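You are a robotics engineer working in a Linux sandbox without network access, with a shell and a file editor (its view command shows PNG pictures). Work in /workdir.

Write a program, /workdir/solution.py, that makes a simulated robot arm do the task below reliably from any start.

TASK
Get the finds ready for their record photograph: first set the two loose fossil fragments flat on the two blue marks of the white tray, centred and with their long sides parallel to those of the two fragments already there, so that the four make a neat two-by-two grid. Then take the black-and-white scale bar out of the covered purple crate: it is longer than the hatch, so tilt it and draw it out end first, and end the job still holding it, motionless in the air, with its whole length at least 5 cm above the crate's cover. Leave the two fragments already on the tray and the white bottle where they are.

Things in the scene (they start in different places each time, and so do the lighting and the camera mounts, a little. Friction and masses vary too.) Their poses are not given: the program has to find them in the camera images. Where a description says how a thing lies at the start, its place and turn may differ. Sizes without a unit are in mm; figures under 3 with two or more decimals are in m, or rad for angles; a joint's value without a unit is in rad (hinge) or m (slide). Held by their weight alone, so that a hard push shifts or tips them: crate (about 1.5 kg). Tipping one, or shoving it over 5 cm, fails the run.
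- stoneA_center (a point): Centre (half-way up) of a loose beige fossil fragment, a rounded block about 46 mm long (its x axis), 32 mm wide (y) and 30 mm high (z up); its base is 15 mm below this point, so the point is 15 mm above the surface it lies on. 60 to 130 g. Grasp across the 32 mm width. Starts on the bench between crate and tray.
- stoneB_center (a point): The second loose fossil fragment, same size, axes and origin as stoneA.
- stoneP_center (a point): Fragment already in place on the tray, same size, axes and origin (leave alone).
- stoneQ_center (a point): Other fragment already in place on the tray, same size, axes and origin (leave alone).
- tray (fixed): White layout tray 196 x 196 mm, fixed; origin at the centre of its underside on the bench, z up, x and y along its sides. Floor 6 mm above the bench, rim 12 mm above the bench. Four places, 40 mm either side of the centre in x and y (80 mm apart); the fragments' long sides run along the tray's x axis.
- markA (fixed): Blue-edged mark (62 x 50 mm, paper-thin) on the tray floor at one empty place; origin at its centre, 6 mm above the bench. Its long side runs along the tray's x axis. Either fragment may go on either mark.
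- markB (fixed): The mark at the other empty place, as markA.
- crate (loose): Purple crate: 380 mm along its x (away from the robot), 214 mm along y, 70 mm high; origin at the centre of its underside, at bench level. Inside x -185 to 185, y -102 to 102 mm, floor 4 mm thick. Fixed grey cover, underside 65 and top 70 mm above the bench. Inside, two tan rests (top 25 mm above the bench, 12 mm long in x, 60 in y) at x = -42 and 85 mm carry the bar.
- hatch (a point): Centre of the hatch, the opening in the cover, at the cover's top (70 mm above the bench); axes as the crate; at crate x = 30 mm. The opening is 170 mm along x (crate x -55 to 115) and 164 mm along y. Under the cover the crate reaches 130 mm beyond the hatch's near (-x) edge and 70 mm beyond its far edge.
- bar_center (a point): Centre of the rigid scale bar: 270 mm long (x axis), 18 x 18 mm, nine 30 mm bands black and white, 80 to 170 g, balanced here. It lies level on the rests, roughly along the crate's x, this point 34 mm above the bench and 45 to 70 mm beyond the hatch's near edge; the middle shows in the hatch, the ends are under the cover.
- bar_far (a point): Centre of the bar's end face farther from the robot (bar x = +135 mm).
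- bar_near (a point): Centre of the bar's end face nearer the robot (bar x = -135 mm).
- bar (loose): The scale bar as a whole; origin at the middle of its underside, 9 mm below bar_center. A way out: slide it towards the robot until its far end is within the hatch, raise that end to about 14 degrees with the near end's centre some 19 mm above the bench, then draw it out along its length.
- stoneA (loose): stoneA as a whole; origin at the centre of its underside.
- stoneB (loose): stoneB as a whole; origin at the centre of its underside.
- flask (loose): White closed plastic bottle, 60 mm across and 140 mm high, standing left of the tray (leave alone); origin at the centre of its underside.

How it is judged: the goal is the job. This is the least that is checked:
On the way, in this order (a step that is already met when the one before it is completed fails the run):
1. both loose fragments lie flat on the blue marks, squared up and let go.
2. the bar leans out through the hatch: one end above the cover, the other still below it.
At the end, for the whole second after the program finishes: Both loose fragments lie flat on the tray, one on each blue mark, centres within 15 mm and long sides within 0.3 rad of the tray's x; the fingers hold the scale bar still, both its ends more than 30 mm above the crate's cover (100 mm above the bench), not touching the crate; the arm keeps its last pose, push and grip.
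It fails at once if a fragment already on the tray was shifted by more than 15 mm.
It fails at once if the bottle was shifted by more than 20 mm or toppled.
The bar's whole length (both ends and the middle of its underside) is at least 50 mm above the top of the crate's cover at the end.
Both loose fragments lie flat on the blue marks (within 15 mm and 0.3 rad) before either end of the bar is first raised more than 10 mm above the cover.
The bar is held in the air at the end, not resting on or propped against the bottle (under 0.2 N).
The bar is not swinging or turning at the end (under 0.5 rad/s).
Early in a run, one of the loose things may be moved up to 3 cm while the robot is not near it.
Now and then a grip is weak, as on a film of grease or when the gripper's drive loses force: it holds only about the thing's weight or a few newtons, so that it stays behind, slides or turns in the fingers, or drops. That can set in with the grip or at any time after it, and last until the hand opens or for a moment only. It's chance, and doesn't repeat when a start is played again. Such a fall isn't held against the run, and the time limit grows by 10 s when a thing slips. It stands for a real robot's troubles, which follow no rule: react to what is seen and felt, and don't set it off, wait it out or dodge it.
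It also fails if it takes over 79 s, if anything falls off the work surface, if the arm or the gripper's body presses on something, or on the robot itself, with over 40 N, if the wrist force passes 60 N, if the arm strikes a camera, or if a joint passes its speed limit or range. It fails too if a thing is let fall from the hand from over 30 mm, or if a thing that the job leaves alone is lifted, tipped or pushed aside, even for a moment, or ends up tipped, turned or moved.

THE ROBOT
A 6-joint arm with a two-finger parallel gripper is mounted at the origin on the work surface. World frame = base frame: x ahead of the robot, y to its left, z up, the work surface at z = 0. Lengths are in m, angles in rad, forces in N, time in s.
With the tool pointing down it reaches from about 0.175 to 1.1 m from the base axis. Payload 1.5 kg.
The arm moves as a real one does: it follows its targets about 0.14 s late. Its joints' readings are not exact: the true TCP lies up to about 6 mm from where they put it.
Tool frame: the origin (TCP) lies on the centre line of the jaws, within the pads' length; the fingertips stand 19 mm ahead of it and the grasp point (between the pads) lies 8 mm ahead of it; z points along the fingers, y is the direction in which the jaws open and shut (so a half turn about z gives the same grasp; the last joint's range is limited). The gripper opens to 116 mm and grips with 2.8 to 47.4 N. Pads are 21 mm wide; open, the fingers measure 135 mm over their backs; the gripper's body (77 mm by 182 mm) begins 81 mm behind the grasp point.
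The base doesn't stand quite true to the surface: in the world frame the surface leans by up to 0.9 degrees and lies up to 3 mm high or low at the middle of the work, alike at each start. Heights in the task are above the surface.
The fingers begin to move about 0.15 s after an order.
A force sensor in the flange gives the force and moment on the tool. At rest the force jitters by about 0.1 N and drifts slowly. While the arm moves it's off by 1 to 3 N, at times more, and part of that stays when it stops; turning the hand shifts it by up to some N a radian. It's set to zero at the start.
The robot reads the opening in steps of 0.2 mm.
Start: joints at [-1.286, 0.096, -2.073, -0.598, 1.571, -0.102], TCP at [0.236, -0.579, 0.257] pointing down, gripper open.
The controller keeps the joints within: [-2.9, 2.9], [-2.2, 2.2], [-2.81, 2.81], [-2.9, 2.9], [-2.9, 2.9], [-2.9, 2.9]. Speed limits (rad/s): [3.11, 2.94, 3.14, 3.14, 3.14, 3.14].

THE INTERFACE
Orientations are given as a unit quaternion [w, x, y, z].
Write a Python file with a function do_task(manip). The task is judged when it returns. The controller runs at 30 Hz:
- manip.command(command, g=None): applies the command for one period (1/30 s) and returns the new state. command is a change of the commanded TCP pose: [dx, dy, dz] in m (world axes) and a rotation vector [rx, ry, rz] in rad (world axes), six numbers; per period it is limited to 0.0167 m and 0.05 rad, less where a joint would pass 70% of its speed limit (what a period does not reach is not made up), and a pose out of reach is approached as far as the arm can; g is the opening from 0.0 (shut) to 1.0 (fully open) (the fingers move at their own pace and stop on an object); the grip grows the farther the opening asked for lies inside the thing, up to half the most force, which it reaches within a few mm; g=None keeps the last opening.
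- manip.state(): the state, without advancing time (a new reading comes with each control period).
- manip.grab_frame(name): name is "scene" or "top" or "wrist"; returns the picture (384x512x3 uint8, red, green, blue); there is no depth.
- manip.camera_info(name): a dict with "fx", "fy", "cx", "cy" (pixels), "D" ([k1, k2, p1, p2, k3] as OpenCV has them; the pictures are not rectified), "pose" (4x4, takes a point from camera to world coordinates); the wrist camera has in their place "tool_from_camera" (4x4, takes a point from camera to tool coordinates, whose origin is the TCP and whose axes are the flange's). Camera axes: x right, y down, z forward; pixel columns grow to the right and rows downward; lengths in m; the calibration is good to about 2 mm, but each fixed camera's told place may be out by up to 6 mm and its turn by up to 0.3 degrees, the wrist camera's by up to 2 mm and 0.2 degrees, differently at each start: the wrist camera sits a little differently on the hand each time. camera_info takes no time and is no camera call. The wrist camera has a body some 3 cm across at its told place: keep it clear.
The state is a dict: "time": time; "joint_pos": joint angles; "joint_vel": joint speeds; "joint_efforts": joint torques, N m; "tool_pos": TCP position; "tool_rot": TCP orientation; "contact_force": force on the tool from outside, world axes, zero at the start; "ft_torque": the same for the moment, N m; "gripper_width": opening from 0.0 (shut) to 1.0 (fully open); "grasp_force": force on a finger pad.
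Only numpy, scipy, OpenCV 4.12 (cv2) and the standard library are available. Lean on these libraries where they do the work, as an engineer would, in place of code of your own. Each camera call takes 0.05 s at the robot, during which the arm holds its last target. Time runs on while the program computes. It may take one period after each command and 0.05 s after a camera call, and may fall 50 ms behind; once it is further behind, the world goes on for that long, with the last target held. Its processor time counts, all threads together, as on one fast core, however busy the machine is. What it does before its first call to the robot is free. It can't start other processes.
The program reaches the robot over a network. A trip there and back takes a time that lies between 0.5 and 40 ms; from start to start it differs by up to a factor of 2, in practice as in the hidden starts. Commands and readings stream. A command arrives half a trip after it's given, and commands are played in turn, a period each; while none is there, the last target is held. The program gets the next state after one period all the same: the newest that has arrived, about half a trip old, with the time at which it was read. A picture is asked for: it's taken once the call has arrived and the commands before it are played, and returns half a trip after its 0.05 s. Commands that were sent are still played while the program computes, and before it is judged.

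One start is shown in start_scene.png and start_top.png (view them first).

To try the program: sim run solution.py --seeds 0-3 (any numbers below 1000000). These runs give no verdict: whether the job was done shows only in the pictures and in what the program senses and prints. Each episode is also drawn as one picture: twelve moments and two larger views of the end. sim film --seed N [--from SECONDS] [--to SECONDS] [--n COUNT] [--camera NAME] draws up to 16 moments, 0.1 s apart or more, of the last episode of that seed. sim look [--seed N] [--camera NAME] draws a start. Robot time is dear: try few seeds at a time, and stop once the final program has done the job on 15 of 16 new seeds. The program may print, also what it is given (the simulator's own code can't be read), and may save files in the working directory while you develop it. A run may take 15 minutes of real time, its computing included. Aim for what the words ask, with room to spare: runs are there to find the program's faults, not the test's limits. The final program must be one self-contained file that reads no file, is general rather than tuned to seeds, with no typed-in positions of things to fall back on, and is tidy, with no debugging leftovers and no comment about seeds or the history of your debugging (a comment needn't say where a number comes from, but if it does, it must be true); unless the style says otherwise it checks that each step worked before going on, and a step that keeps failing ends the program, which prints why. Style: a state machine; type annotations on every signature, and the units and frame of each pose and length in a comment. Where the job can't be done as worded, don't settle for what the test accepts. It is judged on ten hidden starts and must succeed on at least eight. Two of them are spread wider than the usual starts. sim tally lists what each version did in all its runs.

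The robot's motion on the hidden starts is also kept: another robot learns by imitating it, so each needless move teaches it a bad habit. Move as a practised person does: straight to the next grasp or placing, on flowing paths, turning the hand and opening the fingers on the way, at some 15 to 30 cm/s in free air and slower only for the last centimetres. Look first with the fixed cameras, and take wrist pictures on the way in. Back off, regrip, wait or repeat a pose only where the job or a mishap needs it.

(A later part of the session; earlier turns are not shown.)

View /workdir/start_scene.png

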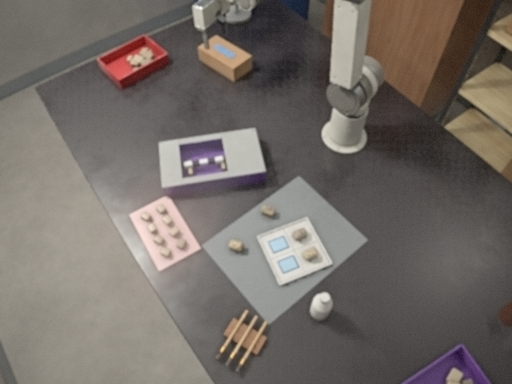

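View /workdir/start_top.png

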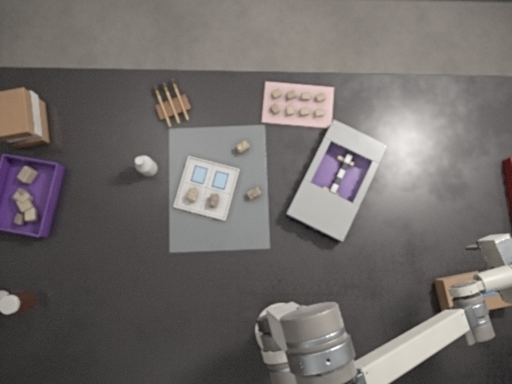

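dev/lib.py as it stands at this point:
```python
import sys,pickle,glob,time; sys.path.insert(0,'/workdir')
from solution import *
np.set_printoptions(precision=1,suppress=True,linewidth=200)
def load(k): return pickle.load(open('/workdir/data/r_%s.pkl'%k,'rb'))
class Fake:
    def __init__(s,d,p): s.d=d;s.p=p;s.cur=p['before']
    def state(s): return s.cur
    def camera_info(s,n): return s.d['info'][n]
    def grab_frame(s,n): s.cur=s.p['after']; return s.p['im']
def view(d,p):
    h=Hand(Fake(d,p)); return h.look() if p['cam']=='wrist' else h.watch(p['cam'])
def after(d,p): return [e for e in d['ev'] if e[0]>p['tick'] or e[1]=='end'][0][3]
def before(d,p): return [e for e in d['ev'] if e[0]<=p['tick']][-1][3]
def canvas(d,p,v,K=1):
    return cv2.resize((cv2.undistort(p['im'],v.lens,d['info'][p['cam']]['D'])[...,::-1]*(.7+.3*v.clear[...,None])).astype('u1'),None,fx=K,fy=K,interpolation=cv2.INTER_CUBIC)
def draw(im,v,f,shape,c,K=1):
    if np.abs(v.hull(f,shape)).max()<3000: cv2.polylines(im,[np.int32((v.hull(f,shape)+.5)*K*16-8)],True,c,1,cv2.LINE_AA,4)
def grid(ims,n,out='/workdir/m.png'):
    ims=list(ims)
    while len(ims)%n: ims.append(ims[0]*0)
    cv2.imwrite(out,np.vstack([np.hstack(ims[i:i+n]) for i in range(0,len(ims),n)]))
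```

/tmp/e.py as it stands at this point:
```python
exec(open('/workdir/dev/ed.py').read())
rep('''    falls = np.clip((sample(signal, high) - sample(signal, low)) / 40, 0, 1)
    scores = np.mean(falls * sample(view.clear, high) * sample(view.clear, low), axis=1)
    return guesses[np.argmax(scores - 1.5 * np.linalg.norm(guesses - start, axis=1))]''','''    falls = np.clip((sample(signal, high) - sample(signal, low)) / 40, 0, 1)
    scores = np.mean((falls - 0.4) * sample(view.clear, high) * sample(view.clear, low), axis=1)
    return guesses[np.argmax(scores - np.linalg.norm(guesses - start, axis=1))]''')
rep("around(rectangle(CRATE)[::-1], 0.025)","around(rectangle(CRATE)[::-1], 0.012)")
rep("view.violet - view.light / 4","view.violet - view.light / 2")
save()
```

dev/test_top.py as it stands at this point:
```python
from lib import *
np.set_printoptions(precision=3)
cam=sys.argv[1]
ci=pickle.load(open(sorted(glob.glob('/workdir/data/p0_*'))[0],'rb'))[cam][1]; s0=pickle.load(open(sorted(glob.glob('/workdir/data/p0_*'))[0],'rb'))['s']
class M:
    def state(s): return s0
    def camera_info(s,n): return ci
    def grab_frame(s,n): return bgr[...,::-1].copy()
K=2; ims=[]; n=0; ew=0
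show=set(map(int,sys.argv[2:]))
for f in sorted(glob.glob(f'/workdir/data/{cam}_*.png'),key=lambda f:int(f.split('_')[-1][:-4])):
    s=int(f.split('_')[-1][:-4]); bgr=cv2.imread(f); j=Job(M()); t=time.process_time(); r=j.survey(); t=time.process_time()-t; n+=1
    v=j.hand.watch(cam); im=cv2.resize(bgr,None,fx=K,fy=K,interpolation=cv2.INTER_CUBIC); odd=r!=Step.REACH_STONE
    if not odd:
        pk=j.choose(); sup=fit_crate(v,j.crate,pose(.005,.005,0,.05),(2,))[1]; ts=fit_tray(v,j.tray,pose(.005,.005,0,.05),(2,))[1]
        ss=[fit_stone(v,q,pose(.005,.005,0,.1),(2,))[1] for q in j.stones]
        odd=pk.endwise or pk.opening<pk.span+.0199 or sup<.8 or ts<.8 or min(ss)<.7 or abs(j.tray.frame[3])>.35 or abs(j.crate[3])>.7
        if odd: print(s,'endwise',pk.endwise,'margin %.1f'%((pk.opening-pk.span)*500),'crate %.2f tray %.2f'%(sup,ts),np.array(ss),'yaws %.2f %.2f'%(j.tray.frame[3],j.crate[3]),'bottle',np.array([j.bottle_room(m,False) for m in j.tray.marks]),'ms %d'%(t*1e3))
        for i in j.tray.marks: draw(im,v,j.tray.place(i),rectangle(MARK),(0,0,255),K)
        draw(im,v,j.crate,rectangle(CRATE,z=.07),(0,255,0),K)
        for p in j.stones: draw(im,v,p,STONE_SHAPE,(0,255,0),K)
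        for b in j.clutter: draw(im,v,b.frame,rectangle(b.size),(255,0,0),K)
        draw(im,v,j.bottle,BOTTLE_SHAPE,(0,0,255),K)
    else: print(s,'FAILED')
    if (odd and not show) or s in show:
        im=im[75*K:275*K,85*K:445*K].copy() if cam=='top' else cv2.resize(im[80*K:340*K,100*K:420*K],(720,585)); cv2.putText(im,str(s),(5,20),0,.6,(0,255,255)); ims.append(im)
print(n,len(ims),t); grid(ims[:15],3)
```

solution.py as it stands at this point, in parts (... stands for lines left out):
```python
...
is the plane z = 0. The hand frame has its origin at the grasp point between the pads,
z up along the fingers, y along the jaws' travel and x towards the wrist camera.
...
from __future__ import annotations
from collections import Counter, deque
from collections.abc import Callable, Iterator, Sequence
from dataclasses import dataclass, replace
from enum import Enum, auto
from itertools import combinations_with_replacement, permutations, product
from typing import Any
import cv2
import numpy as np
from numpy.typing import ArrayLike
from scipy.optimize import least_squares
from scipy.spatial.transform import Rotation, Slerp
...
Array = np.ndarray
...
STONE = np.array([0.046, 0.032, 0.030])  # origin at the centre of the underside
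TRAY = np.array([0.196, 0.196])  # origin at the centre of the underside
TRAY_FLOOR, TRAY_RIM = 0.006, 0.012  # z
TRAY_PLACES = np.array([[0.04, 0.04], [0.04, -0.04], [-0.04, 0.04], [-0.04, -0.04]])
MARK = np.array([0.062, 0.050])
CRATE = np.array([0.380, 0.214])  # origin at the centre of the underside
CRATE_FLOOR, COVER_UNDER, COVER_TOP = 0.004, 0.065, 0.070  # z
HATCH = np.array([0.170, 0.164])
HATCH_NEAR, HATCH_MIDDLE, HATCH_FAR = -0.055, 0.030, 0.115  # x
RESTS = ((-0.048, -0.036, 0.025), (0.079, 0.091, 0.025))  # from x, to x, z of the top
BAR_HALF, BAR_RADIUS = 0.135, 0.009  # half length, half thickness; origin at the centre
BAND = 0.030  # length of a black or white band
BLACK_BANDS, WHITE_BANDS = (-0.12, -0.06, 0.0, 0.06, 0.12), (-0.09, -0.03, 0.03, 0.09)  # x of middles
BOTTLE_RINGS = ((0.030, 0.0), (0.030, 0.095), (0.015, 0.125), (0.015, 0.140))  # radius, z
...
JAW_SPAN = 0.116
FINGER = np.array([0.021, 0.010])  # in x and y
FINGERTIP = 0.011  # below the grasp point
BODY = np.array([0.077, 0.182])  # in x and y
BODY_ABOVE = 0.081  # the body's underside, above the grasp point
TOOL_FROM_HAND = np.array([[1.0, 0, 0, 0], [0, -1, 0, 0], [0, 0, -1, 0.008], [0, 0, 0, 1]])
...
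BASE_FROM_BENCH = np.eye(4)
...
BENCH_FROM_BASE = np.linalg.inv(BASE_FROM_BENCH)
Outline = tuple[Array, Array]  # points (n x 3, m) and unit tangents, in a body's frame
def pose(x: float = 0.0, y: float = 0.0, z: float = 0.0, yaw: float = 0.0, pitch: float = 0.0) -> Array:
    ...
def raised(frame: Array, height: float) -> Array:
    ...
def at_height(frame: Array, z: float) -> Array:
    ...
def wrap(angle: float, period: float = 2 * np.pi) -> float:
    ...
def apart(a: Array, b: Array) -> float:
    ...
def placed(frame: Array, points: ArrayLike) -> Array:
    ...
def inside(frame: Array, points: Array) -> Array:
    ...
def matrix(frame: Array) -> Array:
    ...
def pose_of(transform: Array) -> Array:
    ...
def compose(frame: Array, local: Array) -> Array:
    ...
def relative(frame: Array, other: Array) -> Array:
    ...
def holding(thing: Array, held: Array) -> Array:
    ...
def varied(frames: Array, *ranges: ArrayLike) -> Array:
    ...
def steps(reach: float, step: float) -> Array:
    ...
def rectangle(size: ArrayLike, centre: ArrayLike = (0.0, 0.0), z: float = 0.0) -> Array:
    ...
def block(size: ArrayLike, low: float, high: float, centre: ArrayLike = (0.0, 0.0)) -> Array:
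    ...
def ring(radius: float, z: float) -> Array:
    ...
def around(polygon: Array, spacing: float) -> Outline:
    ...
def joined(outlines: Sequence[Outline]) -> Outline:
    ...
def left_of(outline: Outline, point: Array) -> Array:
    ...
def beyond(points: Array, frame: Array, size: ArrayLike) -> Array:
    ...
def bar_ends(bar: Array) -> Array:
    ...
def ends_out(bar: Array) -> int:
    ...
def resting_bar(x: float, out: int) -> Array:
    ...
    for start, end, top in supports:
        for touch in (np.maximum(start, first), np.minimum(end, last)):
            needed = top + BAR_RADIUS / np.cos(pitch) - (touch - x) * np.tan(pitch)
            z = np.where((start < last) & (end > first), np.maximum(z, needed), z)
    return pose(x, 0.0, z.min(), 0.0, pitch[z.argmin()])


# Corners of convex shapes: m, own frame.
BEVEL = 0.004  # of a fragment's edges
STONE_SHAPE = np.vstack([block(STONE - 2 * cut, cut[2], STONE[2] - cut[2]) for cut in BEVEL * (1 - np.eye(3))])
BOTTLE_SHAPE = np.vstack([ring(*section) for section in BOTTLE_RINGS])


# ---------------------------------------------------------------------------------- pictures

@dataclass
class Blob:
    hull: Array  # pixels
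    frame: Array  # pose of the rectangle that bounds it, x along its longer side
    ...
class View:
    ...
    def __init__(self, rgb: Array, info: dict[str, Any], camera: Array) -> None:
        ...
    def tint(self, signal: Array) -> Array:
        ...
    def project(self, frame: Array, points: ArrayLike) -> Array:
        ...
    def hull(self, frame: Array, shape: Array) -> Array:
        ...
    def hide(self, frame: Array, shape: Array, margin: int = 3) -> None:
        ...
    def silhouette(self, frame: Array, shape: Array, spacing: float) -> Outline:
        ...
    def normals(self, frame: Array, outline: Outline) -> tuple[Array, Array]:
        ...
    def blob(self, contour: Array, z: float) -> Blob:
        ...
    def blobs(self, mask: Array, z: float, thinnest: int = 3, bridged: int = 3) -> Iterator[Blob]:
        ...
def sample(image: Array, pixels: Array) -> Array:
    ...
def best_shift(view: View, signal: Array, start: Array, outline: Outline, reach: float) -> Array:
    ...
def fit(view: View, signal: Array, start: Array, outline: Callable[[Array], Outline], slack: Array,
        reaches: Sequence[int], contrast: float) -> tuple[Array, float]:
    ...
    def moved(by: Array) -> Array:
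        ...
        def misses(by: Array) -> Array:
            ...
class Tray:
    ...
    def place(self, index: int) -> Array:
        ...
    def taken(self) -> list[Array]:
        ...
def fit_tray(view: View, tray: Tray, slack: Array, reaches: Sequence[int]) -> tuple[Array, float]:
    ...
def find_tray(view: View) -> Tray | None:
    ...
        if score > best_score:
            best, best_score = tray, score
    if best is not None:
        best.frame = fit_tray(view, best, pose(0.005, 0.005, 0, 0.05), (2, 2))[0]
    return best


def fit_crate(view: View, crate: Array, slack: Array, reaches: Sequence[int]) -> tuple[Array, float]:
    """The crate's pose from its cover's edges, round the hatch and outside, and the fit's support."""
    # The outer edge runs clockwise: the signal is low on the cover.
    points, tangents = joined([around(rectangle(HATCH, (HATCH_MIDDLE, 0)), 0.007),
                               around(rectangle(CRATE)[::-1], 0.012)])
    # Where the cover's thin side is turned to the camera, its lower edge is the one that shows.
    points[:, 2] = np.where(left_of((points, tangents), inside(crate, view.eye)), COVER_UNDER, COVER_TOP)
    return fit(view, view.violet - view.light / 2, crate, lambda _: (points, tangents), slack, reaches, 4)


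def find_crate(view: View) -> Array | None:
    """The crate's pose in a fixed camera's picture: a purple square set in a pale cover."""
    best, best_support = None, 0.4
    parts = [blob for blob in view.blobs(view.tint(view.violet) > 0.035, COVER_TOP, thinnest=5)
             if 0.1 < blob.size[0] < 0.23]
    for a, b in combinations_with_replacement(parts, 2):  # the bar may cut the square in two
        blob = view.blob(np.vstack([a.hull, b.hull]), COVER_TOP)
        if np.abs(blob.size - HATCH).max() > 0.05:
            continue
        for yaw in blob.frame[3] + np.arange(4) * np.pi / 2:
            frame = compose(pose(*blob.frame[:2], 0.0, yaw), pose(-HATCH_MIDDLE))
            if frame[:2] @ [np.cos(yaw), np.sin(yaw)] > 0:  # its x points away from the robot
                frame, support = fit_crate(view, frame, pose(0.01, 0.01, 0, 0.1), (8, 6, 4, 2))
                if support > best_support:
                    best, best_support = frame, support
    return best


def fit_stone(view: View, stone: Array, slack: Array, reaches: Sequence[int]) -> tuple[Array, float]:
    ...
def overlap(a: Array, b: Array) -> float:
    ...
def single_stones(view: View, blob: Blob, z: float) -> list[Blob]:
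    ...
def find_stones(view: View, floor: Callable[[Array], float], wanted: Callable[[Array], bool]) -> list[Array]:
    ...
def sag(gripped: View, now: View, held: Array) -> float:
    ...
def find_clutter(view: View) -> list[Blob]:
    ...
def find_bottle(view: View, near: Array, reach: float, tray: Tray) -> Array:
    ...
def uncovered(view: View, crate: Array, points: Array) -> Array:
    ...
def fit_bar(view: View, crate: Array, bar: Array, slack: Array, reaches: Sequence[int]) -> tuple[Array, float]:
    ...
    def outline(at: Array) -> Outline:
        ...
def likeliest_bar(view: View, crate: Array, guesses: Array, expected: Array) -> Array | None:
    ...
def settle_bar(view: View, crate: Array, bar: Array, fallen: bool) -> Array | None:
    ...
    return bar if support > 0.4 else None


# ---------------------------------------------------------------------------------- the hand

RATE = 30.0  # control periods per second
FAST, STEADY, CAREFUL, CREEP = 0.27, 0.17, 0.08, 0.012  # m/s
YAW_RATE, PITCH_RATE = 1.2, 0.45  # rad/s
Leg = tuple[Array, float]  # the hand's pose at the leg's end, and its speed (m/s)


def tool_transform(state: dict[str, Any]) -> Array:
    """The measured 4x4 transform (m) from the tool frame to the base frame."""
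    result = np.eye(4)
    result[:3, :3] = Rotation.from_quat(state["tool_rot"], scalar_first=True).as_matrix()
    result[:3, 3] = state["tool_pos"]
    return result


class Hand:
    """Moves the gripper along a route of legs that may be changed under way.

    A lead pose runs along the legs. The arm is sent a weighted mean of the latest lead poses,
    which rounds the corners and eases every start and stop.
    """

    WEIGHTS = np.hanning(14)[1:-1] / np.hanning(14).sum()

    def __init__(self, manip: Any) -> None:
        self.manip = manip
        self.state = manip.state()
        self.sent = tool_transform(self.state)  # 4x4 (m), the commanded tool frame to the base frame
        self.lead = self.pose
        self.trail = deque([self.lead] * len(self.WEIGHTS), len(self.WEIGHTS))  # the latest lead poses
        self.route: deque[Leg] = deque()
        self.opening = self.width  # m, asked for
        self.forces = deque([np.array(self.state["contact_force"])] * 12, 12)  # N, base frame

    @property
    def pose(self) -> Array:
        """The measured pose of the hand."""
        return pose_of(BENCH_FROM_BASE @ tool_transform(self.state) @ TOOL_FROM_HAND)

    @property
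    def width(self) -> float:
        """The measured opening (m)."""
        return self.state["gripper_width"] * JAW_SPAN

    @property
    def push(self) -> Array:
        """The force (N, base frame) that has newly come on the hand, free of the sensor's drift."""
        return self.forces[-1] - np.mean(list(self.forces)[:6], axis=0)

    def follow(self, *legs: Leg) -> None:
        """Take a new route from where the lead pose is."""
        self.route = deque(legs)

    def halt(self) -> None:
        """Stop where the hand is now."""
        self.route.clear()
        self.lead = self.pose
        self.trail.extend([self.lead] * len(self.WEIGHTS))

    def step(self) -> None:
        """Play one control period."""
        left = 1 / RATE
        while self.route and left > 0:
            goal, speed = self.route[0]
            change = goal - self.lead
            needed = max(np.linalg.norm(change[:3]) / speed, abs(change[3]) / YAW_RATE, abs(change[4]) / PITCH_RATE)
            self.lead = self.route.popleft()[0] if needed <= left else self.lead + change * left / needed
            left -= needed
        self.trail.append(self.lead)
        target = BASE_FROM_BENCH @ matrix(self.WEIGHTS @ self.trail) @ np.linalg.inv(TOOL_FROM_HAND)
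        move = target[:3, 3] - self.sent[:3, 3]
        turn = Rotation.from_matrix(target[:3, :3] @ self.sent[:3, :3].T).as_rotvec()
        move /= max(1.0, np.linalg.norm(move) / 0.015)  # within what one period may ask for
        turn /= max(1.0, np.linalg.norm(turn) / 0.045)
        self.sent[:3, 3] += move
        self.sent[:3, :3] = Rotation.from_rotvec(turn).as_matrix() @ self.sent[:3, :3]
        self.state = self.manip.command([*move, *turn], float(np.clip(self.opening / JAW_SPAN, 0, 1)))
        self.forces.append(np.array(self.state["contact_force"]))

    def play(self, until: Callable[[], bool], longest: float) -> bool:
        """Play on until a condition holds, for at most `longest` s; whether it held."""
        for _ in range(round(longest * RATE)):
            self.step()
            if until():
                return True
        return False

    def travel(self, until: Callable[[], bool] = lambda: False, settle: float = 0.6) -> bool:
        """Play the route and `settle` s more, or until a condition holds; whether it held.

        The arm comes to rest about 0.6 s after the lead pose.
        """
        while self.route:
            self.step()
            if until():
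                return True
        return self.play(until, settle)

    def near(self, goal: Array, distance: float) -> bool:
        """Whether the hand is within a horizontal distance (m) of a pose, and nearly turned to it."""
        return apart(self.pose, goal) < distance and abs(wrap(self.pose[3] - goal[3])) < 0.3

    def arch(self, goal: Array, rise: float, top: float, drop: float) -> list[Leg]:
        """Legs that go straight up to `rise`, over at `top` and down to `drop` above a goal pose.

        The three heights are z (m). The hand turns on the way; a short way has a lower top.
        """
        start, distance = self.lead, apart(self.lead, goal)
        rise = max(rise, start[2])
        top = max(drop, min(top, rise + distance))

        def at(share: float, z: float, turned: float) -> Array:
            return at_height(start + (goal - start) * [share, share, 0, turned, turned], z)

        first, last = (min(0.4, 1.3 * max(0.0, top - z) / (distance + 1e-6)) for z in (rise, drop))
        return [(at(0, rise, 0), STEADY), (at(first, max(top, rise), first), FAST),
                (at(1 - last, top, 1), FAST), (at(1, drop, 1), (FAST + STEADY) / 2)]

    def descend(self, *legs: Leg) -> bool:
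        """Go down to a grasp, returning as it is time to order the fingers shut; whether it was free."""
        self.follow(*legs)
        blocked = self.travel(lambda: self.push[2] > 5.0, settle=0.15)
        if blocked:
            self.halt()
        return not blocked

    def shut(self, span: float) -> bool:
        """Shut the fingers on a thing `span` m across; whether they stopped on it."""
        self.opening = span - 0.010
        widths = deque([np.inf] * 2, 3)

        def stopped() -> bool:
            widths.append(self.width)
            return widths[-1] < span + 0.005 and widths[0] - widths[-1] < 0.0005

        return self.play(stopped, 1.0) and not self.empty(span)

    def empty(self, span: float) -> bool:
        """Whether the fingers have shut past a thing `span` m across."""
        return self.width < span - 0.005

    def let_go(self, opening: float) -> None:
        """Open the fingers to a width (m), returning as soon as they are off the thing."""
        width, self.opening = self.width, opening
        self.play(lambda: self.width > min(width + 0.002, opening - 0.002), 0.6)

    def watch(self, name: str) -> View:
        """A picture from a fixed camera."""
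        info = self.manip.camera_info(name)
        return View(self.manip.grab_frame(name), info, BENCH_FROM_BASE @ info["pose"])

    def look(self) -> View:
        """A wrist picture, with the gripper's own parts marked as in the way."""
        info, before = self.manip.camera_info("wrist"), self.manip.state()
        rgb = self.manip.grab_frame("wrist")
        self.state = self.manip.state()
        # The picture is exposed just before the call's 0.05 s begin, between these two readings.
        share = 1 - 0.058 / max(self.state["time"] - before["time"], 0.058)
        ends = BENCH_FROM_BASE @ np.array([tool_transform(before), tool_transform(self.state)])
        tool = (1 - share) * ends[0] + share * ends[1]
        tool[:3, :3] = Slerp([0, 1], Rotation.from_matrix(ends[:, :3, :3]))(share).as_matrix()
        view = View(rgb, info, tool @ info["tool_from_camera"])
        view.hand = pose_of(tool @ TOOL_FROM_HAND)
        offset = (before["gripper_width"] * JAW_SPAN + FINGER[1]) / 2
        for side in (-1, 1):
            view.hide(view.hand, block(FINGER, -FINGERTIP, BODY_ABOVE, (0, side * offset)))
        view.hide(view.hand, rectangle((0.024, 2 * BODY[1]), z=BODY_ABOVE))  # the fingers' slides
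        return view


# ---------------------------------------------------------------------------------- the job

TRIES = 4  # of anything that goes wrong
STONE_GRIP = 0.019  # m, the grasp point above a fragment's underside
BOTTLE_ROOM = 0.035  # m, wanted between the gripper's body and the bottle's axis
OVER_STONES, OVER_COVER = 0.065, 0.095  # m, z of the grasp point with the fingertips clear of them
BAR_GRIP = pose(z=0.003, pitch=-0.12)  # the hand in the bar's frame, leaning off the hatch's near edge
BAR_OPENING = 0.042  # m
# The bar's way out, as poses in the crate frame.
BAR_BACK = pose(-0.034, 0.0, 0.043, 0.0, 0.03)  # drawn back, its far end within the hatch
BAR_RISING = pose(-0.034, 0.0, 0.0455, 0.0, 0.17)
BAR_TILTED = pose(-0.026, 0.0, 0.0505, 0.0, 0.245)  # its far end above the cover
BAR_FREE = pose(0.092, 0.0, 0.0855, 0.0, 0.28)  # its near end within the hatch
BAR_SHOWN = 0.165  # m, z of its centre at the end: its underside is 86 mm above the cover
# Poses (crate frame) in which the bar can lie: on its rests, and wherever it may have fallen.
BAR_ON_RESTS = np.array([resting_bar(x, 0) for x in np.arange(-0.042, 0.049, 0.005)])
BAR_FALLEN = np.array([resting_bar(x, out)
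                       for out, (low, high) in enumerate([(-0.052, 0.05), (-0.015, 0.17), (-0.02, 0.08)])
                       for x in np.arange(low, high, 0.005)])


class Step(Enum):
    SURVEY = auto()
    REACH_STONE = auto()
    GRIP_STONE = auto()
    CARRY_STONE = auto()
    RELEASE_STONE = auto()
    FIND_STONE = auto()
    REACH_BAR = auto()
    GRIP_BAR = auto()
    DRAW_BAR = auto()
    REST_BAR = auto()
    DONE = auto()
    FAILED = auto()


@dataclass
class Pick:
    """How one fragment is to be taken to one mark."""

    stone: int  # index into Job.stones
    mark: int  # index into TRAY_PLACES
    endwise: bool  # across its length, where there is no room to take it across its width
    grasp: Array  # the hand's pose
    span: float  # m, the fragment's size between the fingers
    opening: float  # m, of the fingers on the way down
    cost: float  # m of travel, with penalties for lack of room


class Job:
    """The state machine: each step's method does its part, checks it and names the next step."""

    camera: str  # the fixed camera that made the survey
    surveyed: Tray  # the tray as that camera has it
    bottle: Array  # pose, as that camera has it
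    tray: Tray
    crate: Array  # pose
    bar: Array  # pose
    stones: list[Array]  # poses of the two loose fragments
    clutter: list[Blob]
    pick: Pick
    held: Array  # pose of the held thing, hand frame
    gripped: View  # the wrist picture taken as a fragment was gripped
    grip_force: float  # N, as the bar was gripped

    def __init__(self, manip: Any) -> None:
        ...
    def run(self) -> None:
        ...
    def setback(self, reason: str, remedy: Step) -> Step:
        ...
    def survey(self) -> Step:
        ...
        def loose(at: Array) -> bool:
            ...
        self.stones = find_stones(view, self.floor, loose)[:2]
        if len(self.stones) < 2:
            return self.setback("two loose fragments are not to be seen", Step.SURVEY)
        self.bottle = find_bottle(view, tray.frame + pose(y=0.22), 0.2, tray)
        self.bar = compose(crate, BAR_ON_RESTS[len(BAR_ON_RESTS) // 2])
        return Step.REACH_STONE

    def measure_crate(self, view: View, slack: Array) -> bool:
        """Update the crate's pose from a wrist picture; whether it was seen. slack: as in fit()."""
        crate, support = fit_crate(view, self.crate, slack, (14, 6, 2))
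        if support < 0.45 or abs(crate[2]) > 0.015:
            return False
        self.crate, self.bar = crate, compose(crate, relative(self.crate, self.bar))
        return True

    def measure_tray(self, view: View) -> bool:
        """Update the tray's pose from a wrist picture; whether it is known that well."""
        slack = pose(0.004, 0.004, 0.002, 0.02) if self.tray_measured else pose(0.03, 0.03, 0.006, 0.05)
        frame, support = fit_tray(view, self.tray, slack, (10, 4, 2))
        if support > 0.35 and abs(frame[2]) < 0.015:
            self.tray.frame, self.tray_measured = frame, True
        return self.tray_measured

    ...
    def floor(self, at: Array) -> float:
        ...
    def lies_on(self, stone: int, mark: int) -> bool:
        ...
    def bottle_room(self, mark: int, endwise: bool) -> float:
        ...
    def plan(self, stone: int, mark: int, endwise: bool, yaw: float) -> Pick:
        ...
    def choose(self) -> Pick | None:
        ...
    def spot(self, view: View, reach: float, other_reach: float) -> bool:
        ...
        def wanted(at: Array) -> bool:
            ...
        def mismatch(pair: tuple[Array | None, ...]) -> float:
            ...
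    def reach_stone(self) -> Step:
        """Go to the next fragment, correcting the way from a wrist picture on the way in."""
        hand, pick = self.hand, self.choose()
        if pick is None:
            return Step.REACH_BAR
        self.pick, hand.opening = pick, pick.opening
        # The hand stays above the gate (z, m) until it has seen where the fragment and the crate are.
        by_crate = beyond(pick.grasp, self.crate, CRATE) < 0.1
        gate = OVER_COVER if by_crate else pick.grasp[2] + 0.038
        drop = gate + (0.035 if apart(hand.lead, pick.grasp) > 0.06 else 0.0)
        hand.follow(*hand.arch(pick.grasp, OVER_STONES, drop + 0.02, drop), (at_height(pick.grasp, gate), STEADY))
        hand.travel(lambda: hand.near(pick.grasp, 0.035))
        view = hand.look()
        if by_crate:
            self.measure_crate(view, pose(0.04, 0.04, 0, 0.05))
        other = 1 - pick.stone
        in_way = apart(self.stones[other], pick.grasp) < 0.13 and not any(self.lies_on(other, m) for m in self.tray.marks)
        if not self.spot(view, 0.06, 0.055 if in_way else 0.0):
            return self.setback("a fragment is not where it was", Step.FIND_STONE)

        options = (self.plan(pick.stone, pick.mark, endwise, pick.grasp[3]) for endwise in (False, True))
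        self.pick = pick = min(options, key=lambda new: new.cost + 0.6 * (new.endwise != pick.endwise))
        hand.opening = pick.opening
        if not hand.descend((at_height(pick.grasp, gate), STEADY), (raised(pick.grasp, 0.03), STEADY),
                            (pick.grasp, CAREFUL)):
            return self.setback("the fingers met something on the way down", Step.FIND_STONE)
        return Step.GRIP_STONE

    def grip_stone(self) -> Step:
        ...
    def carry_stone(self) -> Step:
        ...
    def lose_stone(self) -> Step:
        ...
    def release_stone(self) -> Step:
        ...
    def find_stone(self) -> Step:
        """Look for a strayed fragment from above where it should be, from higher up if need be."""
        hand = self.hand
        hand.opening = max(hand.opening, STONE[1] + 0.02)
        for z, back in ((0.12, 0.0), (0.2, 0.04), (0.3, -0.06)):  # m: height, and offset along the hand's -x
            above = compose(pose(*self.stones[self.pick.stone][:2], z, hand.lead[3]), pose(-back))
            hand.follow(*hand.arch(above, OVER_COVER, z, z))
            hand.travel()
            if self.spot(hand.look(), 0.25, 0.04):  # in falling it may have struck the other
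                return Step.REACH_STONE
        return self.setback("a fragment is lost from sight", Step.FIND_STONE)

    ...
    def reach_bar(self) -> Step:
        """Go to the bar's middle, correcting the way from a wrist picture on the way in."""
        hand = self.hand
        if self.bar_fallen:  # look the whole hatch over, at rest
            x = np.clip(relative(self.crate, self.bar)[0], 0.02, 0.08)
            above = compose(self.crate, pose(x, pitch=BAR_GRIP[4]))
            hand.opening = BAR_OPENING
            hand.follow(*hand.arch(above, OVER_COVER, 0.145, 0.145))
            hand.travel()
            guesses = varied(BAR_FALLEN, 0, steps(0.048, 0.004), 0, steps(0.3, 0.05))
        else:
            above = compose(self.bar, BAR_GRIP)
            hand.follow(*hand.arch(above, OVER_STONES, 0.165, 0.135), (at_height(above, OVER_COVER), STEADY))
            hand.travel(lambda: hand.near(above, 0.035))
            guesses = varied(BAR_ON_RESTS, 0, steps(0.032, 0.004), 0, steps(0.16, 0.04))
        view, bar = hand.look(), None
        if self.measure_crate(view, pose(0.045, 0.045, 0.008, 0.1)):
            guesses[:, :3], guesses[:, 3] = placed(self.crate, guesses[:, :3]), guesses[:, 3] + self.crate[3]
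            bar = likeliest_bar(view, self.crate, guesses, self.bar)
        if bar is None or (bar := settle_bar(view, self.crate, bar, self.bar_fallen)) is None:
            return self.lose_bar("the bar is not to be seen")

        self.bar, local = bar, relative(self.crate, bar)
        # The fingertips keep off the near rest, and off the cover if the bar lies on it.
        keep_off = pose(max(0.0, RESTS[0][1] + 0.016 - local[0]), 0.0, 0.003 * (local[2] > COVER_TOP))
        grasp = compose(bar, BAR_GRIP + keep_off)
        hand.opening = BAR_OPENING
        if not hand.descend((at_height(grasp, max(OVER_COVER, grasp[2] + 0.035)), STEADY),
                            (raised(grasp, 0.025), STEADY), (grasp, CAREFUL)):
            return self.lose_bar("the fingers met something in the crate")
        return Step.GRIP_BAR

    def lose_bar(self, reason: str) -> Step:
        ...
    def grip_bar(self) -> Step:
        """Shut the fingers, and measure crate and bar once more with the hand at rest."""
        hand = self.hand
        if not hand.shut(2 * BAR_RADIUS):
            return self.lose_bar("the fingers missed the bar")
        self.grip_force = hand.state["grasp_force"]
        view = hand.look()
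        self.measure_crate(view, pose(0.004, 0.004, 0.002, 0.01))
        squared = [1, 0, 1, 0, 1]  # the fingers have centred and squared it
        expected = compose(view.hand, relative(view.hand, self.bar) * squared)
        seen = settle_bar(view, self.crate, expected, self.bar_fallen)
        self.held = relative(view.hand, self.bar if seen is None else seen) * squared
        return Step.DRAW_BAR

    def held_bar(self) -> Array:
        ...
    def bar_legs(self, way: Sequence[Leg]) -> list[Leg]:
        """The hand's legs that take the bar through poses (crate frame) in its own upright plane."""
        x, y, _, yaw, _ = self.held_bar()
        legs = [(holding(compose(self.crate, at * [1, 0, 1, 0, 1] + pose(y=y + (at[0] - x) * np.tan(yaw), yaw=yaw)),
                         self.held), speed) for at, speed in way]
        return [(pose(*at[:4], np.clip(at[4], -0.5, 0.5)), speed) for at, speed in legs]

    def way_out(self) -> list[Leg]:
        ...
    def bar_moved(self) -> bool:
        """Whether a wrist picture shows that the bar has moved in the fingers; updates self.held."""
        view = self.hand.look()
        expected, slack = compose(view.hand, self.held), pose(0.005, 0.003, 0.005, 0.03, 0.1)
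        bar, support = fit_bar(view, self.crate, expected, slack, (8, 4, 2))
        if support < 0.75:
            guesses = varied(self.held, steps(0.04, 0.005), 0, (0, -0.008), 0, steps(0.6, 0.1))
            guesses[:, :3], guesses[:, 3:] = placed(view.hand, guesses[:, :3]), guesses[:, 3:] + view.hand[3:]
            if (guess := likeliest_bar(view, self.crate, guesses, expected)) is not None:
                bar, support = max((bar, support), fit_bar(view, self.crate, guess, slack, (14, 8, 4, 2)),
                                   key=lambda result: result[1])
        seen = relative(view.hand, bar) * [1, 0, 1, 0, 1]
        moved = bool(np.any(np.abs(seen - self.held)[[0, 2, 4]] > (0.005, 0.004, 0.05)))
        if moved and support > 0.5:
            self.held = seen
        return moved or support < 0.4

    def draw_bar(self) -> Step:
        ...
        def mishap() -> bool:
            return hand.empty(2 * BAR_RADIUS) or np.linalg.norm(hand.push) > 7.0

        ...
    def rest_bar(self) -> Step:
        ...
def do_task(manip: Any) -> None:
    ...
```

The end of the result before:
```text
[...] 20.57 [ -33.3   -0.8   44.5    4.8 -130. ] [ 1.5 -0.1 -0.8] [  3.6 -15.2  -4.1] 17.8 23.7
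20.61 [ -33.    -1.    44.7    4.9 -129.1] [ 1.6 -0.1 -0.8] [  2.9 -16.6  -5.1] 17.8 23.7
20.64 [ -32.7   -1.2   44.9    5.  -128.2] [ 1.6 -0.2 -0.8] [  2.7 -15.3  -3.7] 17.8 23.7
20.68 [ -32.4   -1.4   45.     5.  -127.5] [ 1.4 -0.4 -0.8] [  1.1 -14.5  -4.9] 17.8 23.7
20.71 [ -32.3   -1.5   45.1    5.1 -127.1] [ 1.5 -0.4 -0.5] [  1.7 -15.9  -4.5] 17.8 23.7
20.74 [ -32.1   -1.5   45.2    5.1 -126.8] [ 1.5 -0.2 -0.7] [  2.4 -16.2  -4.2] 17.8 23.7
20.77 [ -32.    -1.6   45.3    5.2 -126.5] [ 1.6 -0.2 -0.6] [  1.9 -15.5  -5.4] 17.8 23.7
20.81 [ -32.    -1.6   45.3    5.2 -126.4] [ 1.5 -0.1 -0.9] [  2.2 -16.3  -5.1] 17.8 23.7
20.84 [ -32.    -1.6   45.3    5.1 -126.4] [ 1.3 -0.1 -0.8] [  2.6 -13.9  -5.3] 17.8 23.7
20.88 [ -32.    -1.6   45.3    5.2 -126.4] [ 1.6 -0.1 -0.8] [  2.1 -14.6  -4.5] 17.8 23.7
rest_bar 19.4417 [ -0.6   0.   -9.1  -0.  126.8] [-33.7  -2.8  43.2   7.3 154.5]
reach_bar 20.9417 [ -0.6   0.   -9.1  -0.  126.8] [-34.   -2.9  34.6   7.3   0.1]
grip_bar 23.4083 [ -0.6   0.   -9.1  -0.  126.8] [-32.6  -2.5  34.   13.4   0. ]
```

```bash
cd /workdir; cat > /tmp/e.py <<'E'
exec(open('/workdir/dev/ed.py').read())
between("def fit_crate(","def find_crate(",'''def cover_edges(view: View, crate: Array, outline: Outline) -> Outline:
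    """Edges of the cover, which lies on their right, at the height at which they show.

    Where the cover's thin side is turned to the camera, that is its lower edge.
    """
    points, tangents = outline
    z = np.where(left_of(outline, inside(crate, view.eye)), COVER_UNDER, COVER_TOP)
    return np.column_stack([points[:, :2], z]), tangents


def fit_crate(view: View, crate: Array, reach: float, reaches: Sequence[int]) -> tuple[Array, float]:
    """The crate's rough pose, within `reach` (m) of a pose, from all its cover's edges; and the support."""
    outline = cover_edges(view, crate, joined([HATCH_EDGE, around(rectangle(CRATE)[::-1], 0.012)]))
    return fit(view, view.violet - view.light / 2, crate, lambda _: outline, pose(reach, reach, 0, 0.1), reaches, 4)


def fit_hatch(view: View, crate: Array) -> tuple[Array, float]:
    """The crate's exact pose, near a pose, from the purple that shows in its hatch; and the support."""
    outline = cover_edges(view, crate, HATCH_EDGE)
    return fit(view, view.violet, crate, lambda _: outline, pose(0.005, 0.005, 0.005, 0.03), (10, 4, 2), 3)


''')
rep("fit_crate(view, frame, pose(0.01, 0.01, 0, 0.1), (8, 6, 4, 2))","fit_crate(view, frame, 0.01, (8, 6, 4, 2))")
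rep('''BOTTLE_SHAPE = np.vstack([ring(*section) for section in BOTTLE_RINGS])
''','''BOTTLE_SHAPE = np.vstack([ring(*section) for section in BOTTLE_RINGS])
HATCH_EDGE = around(rectangle(HATCH, (HATCH_MIDDLE, 0)), 0.007)
''')
rep("# Corners of convex shapes: m, own frame.","# Corners of convex shapes, and the hatch's outline: m, own frame.")
between("    def measure_crate(","    def measure_tray(",'''    def update_crate(self, crate: Array, support: float) -> bool:
        """Take over a fitted pose of the crate if it is well supported; whether it was."""
        if support < 0.45 or abs(crate[2]) > 0.015:
            return False
        self.crate, self.bar = crate, compose(crate, relative(self.crate, self.bar))
        return True

''')
rep("self.measure_crate(view, pose(0.04, 0.04, 0, 0.05))","self.update_crate(*fit_crate(view, self.crate, 0.04, (14, 6, 2)))")
rep("if self.measure_crate(view, pose(0.045, 0.045, 0.008, 0.1)):","if self.update_crate(*fit_hatch(view, fit_crate(view, self.crate, 0.05, (14, 6))[0])):")
between("        self.measure_crate(view, pose(0.004","        return Step.DRAW_BAR",'''        self.update_crate(*fit_hatch(view, self.crate))
        squared = [1, 0, 1, 0, 1]  # the fingers have centred and squared it
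        self.held = relative(view.hand, self.bar) * squared
        seen, support = fit_bar(view, self.crate, compose(view.hand, self.held), HELD_BAR_SLACK, (10, 4, 2))
        if support > 0.5:
            self.held[:3] = (relative(view.hand, seen) * squared)[:3]
            self.held_seen = relative(view.hand, seen) * squared
''')
save()
s=open('/workdir/solution.py').read()
between("        squared = [1, 0, 1, 0, 1]","        return Step.DRAW_BAR",'''        self.held = relative(view.hand, self.bar) * SQUARED
        seen, support = fit_bar(view, self.crate, compose(view.hand, self.held), HELD_BAR_SLACK, (10, 4, 2))
        if support > 0.6:
            self.held = relative(view.hand, seen) * SQUARED
''')
rep("BAR_OPENING = 0.042  # m\n","""BAR_OPENING = 0.042  # m
SQUARED = np.array([1, 0, 1, 0, 1])  # keeps the x, z and pitch of a pose; the fingers set the rest to zero
HELD_BAR_SLACK = pose(0.005, 0.003, 0.005, 0.03, 0.1)  # as in fit()
""")
rep('''        expected, slack = compose(view.hand, self.held), pose(0.005, 0.003, 0.005, 0.03, 0.1)
        bar, support = fit_bar(view, self.crate, expected, slack, (8, 4, 2))''','''        expected = compose(view.hand, self.held)
        bar, support = fit_bar(view, self.crate, expected, HELD_BAR_SLACK, (8, 4, 2))''')
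rep("guess, slack, (14, 8, 4, 2))","guess, HELD_BAR_SLACK, (14, 8, 4, 2))")
rep("relative(view.hand, bar) * [1, 0, 1, 0, 1]","relative(view.hand, bar) * SQUARED")
rep("at * [1, 0, 1, 0, 1] +","at * SQUARED +")
rep('''    grip_force: float  # N, as the bar was gripped
''','''    grip_force: float  # N, as the bar was gripped
    unloaded: Array  # N, base frame: the force sensor's reading just before that
''')
rep('''        hand = self.hand
        if not hand.shut(2 * BAR_RADIUS):''','''        hand = self.hand
        self.unloaded = hand.forces[-1]
        if not hand.shut(2 * BAR_RADIUS):''')
rep('''            return hand.empty(2 * BAR_RADIUS) or np.linalg.norm(hand.push) > 7.0
''','''            # The rests may bear on the gripped bar at first; that force's going away is no knock.
            knock = min(np.linalg.norm(hand.push), np.linalg.norm(hand.forces[-1] - self.unloaded))
            return hand.empty(2 * BAR_RADIUS) or knock > 7.0
''')
rep("YAW_RATE, PITCH_RATE = 1.2, 0.45","YAW_RATE, PITCH_RATE = 1.3, 0.45")
rep("settle=0.15)","settle=0.2)")
save()
E
python3 /tmp/e.py; sed -i 's/fit_crate(v,j.crate,pose(.005,.005,0,.05),(2,))/fit_crate(v,j.crate,.005,(2,))/' dev/test_top.py; cat > dev/t.py <<'E'
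from lib import *
rng=np.random.default_rng(0)
for f in sorted(glob.glob('data/r_*')):
    k=f[7:15]; d=load(k); fin=d['ev'][-1][3]['crate']; print(k)
    for p in d['pics']:
        if p['cam']!='wrist': continue
        v=view(d,p)
        if p['tag']=='reach_bar':
            R=[]
            for i in range(8):
                a=rng.uniform(0,6.3); st=at_height(fin,0)+pose(.045*np.cos(a),.045*np.sin(a),0,rng.normal()*.03)
                c,s=fit_hatch(v,fit_crate(v,st,.05,(14,6))[0]); R.append([*relative(at_height(fin,0),c)[:3]*1e3,s*100])
            R=np.array(R); print('  ',p['tag'],'med',np.median(R,0),'ptp',np.ptp(R,axis=0))
        if p['tag']=='grip_bar':
            b=[e for e in d['ev'] if e[1]=='grip_bar' and e[0]<=p['tick']][-1][3]
            c,s=fit_hatch(v,c); q,s2=fit_bar(v,c,b['bar'],HELD_BAR_SLACK,(10,4,2))
            print('   grip: still',relative(at_height(fin,0),c)[:3]*1e3,'(%.2f) bar free z-34 %.1f pitch %.0f (%.2f)'%(s,q[2]*1e3-34,q[4]*1e3,s2)); h0=relative(v.hand,q)
        if p['tag']=='draw_bar' and any(x['tag']=='grip_bar' for x in d['pics']):
            q,s2=fit_bar(v,c,compose(v.hand,h0),HELD_BAR_SLACK,(8,4,2)); print('       draw',(relative(v.hand,q)-h0)*1e3,'%.2f'%s2)
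E
python3 dev/t.py; OMP_NUM_THREADS=1 python3 dev/test_top.py top
```

```text
2bc8ddf2
   reach_bar med [ 0.6  2.5  2.3 80.2] ptp [0.  0.  0.1 1.2]
   grip: still [0.1 1.4 0.1] (0.97) bar free z-34 -0.4 pitch 5 (0.93)
       draw [ 0.2  0.2 -0.2 -7.1 11.6] 0.94
       draw [ 0.1  0.2 -0.1 -8.4 -1.6] 0.93
       draw [ 0.   0.1 -0.  -7.  -0. ] 0.97
414a48d0
   reach_bar med [ 0.1 -1.9 -0.4 96.6] ptp [0. 0. 0. 0.]
   grip: still [ 0.1 -1.5 -0.1] (0.97) bar free z-34 -0.2 pitch -1 (0.81)
   reach_bar med [-0.2 -1.3  0.7 83.1] ptp [0.  0.  0.1 1.2]
   grip: still [-0.2 -1.4 -0.1] (1.00) bar free z-34 -0.1 pitch -1 (0.82)
       draw [ 0.2 -0.2 -0.4  1.5 11.6] 1.00
       draw [ 0.1 -0.3 -0.1  2.3  0.4] 0.93
       draw [ 0.  -0.3 -0.   4.3  0.1] 0.95
4b8617a2
   reach_bar med [-0.3 -2.7 -1.4 95.3] ptp [0.  0.  0.1 1.2]
   grip: still [-0.1  0.1  0.6] (1.00) bar free z-34 0.4 pitch 5 (1.00)
       draw [ 0.1  0.1 -0.3 -0.7  8.4] 1.00
       draw [ 0.   0.1  0.1 -0.9 -3.5] 1.00
       draw [-0.  -0.  -0.   0.4 -0.5] 0.98
6df487a2
   reach_bar med [-0.   0.2 -0.2 96.7] ptp [0.1 0.  0.1 0. ]
7478b23b
   reach_bar med [-0.2  0.1  2.2 97. ] ptp [0.  0.  0.1 0. ]
c63bb72d
   reach_bar med [-0.7  1.5  1.  97. ] ptp [0. 0. 0. 0.]
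ce82254c
   reach_bar med [ 0.2  1.6  1.2 96.5] ptp [0.  0.  0.1 0. ]
   grip: still [ 0.2  1.5 -0.5] (1.00) bar free z-34 -0.9 pitch 6 (0.98)
       draw [ 0.   0.  -0.3 -0.8  3.4] 1.00
   reach_bar med [  0.1   1.4   1.9 100. ] ptp [0.  0.  0.  1.2]
   grip: still [ 0.1  1.4 -0.7] (0.98) bar free z-34 -1.5 pitch 13 (0.91)
       draw [-0.  -0.1  0.1  0.9 -3.6] 0.94
       draw [ 0.  -0.1  0.   0.7 -1.9] 1.00
       draw [-0.2 -0.2  0.2  1.7 -7.9] 0.99
e100c000
   reach_bar med [ 0.4  1.6 -0.6 94.9] ptp [0.  0.  0.1 2.2]
0 endwise True margin 10.0 crate 0.99 tray 1.00 [0.99 1.  ] yaws -0.30 -0.39 bottle [0.031 0.031] ms 106
26 endwise False margin 8.9 crate 1.00 tray 1.00 [1. 1.] yaws -0.12 0.12 bottle [0.137 0.217] ms 103
112 endwise False margin 9.7 crate 0.95 tray 1.00 [1.    0.938] yaws 0.17 -0.13 bottle [0.244 0.248] ms 85
172 endwise True margin 10.0 crate 1.00 tray 1.00 [1. 1.] yaws -0.05 0.04 bottle [0.025 0.027] ms 93
202 endwise False margin 9.5 crate 1.00 tray 1.00 [1. 1.] yaws 0.15 0.24 bottle [0.086 0.11 ] ms 75
215 endwise False margin 9.8 crate 0.76 tray 1.00 [0.906 1.   ] yaws -0.19 0.26 bottle [0.088 0.167] ms 77
168 6 0.07575849999999917
```

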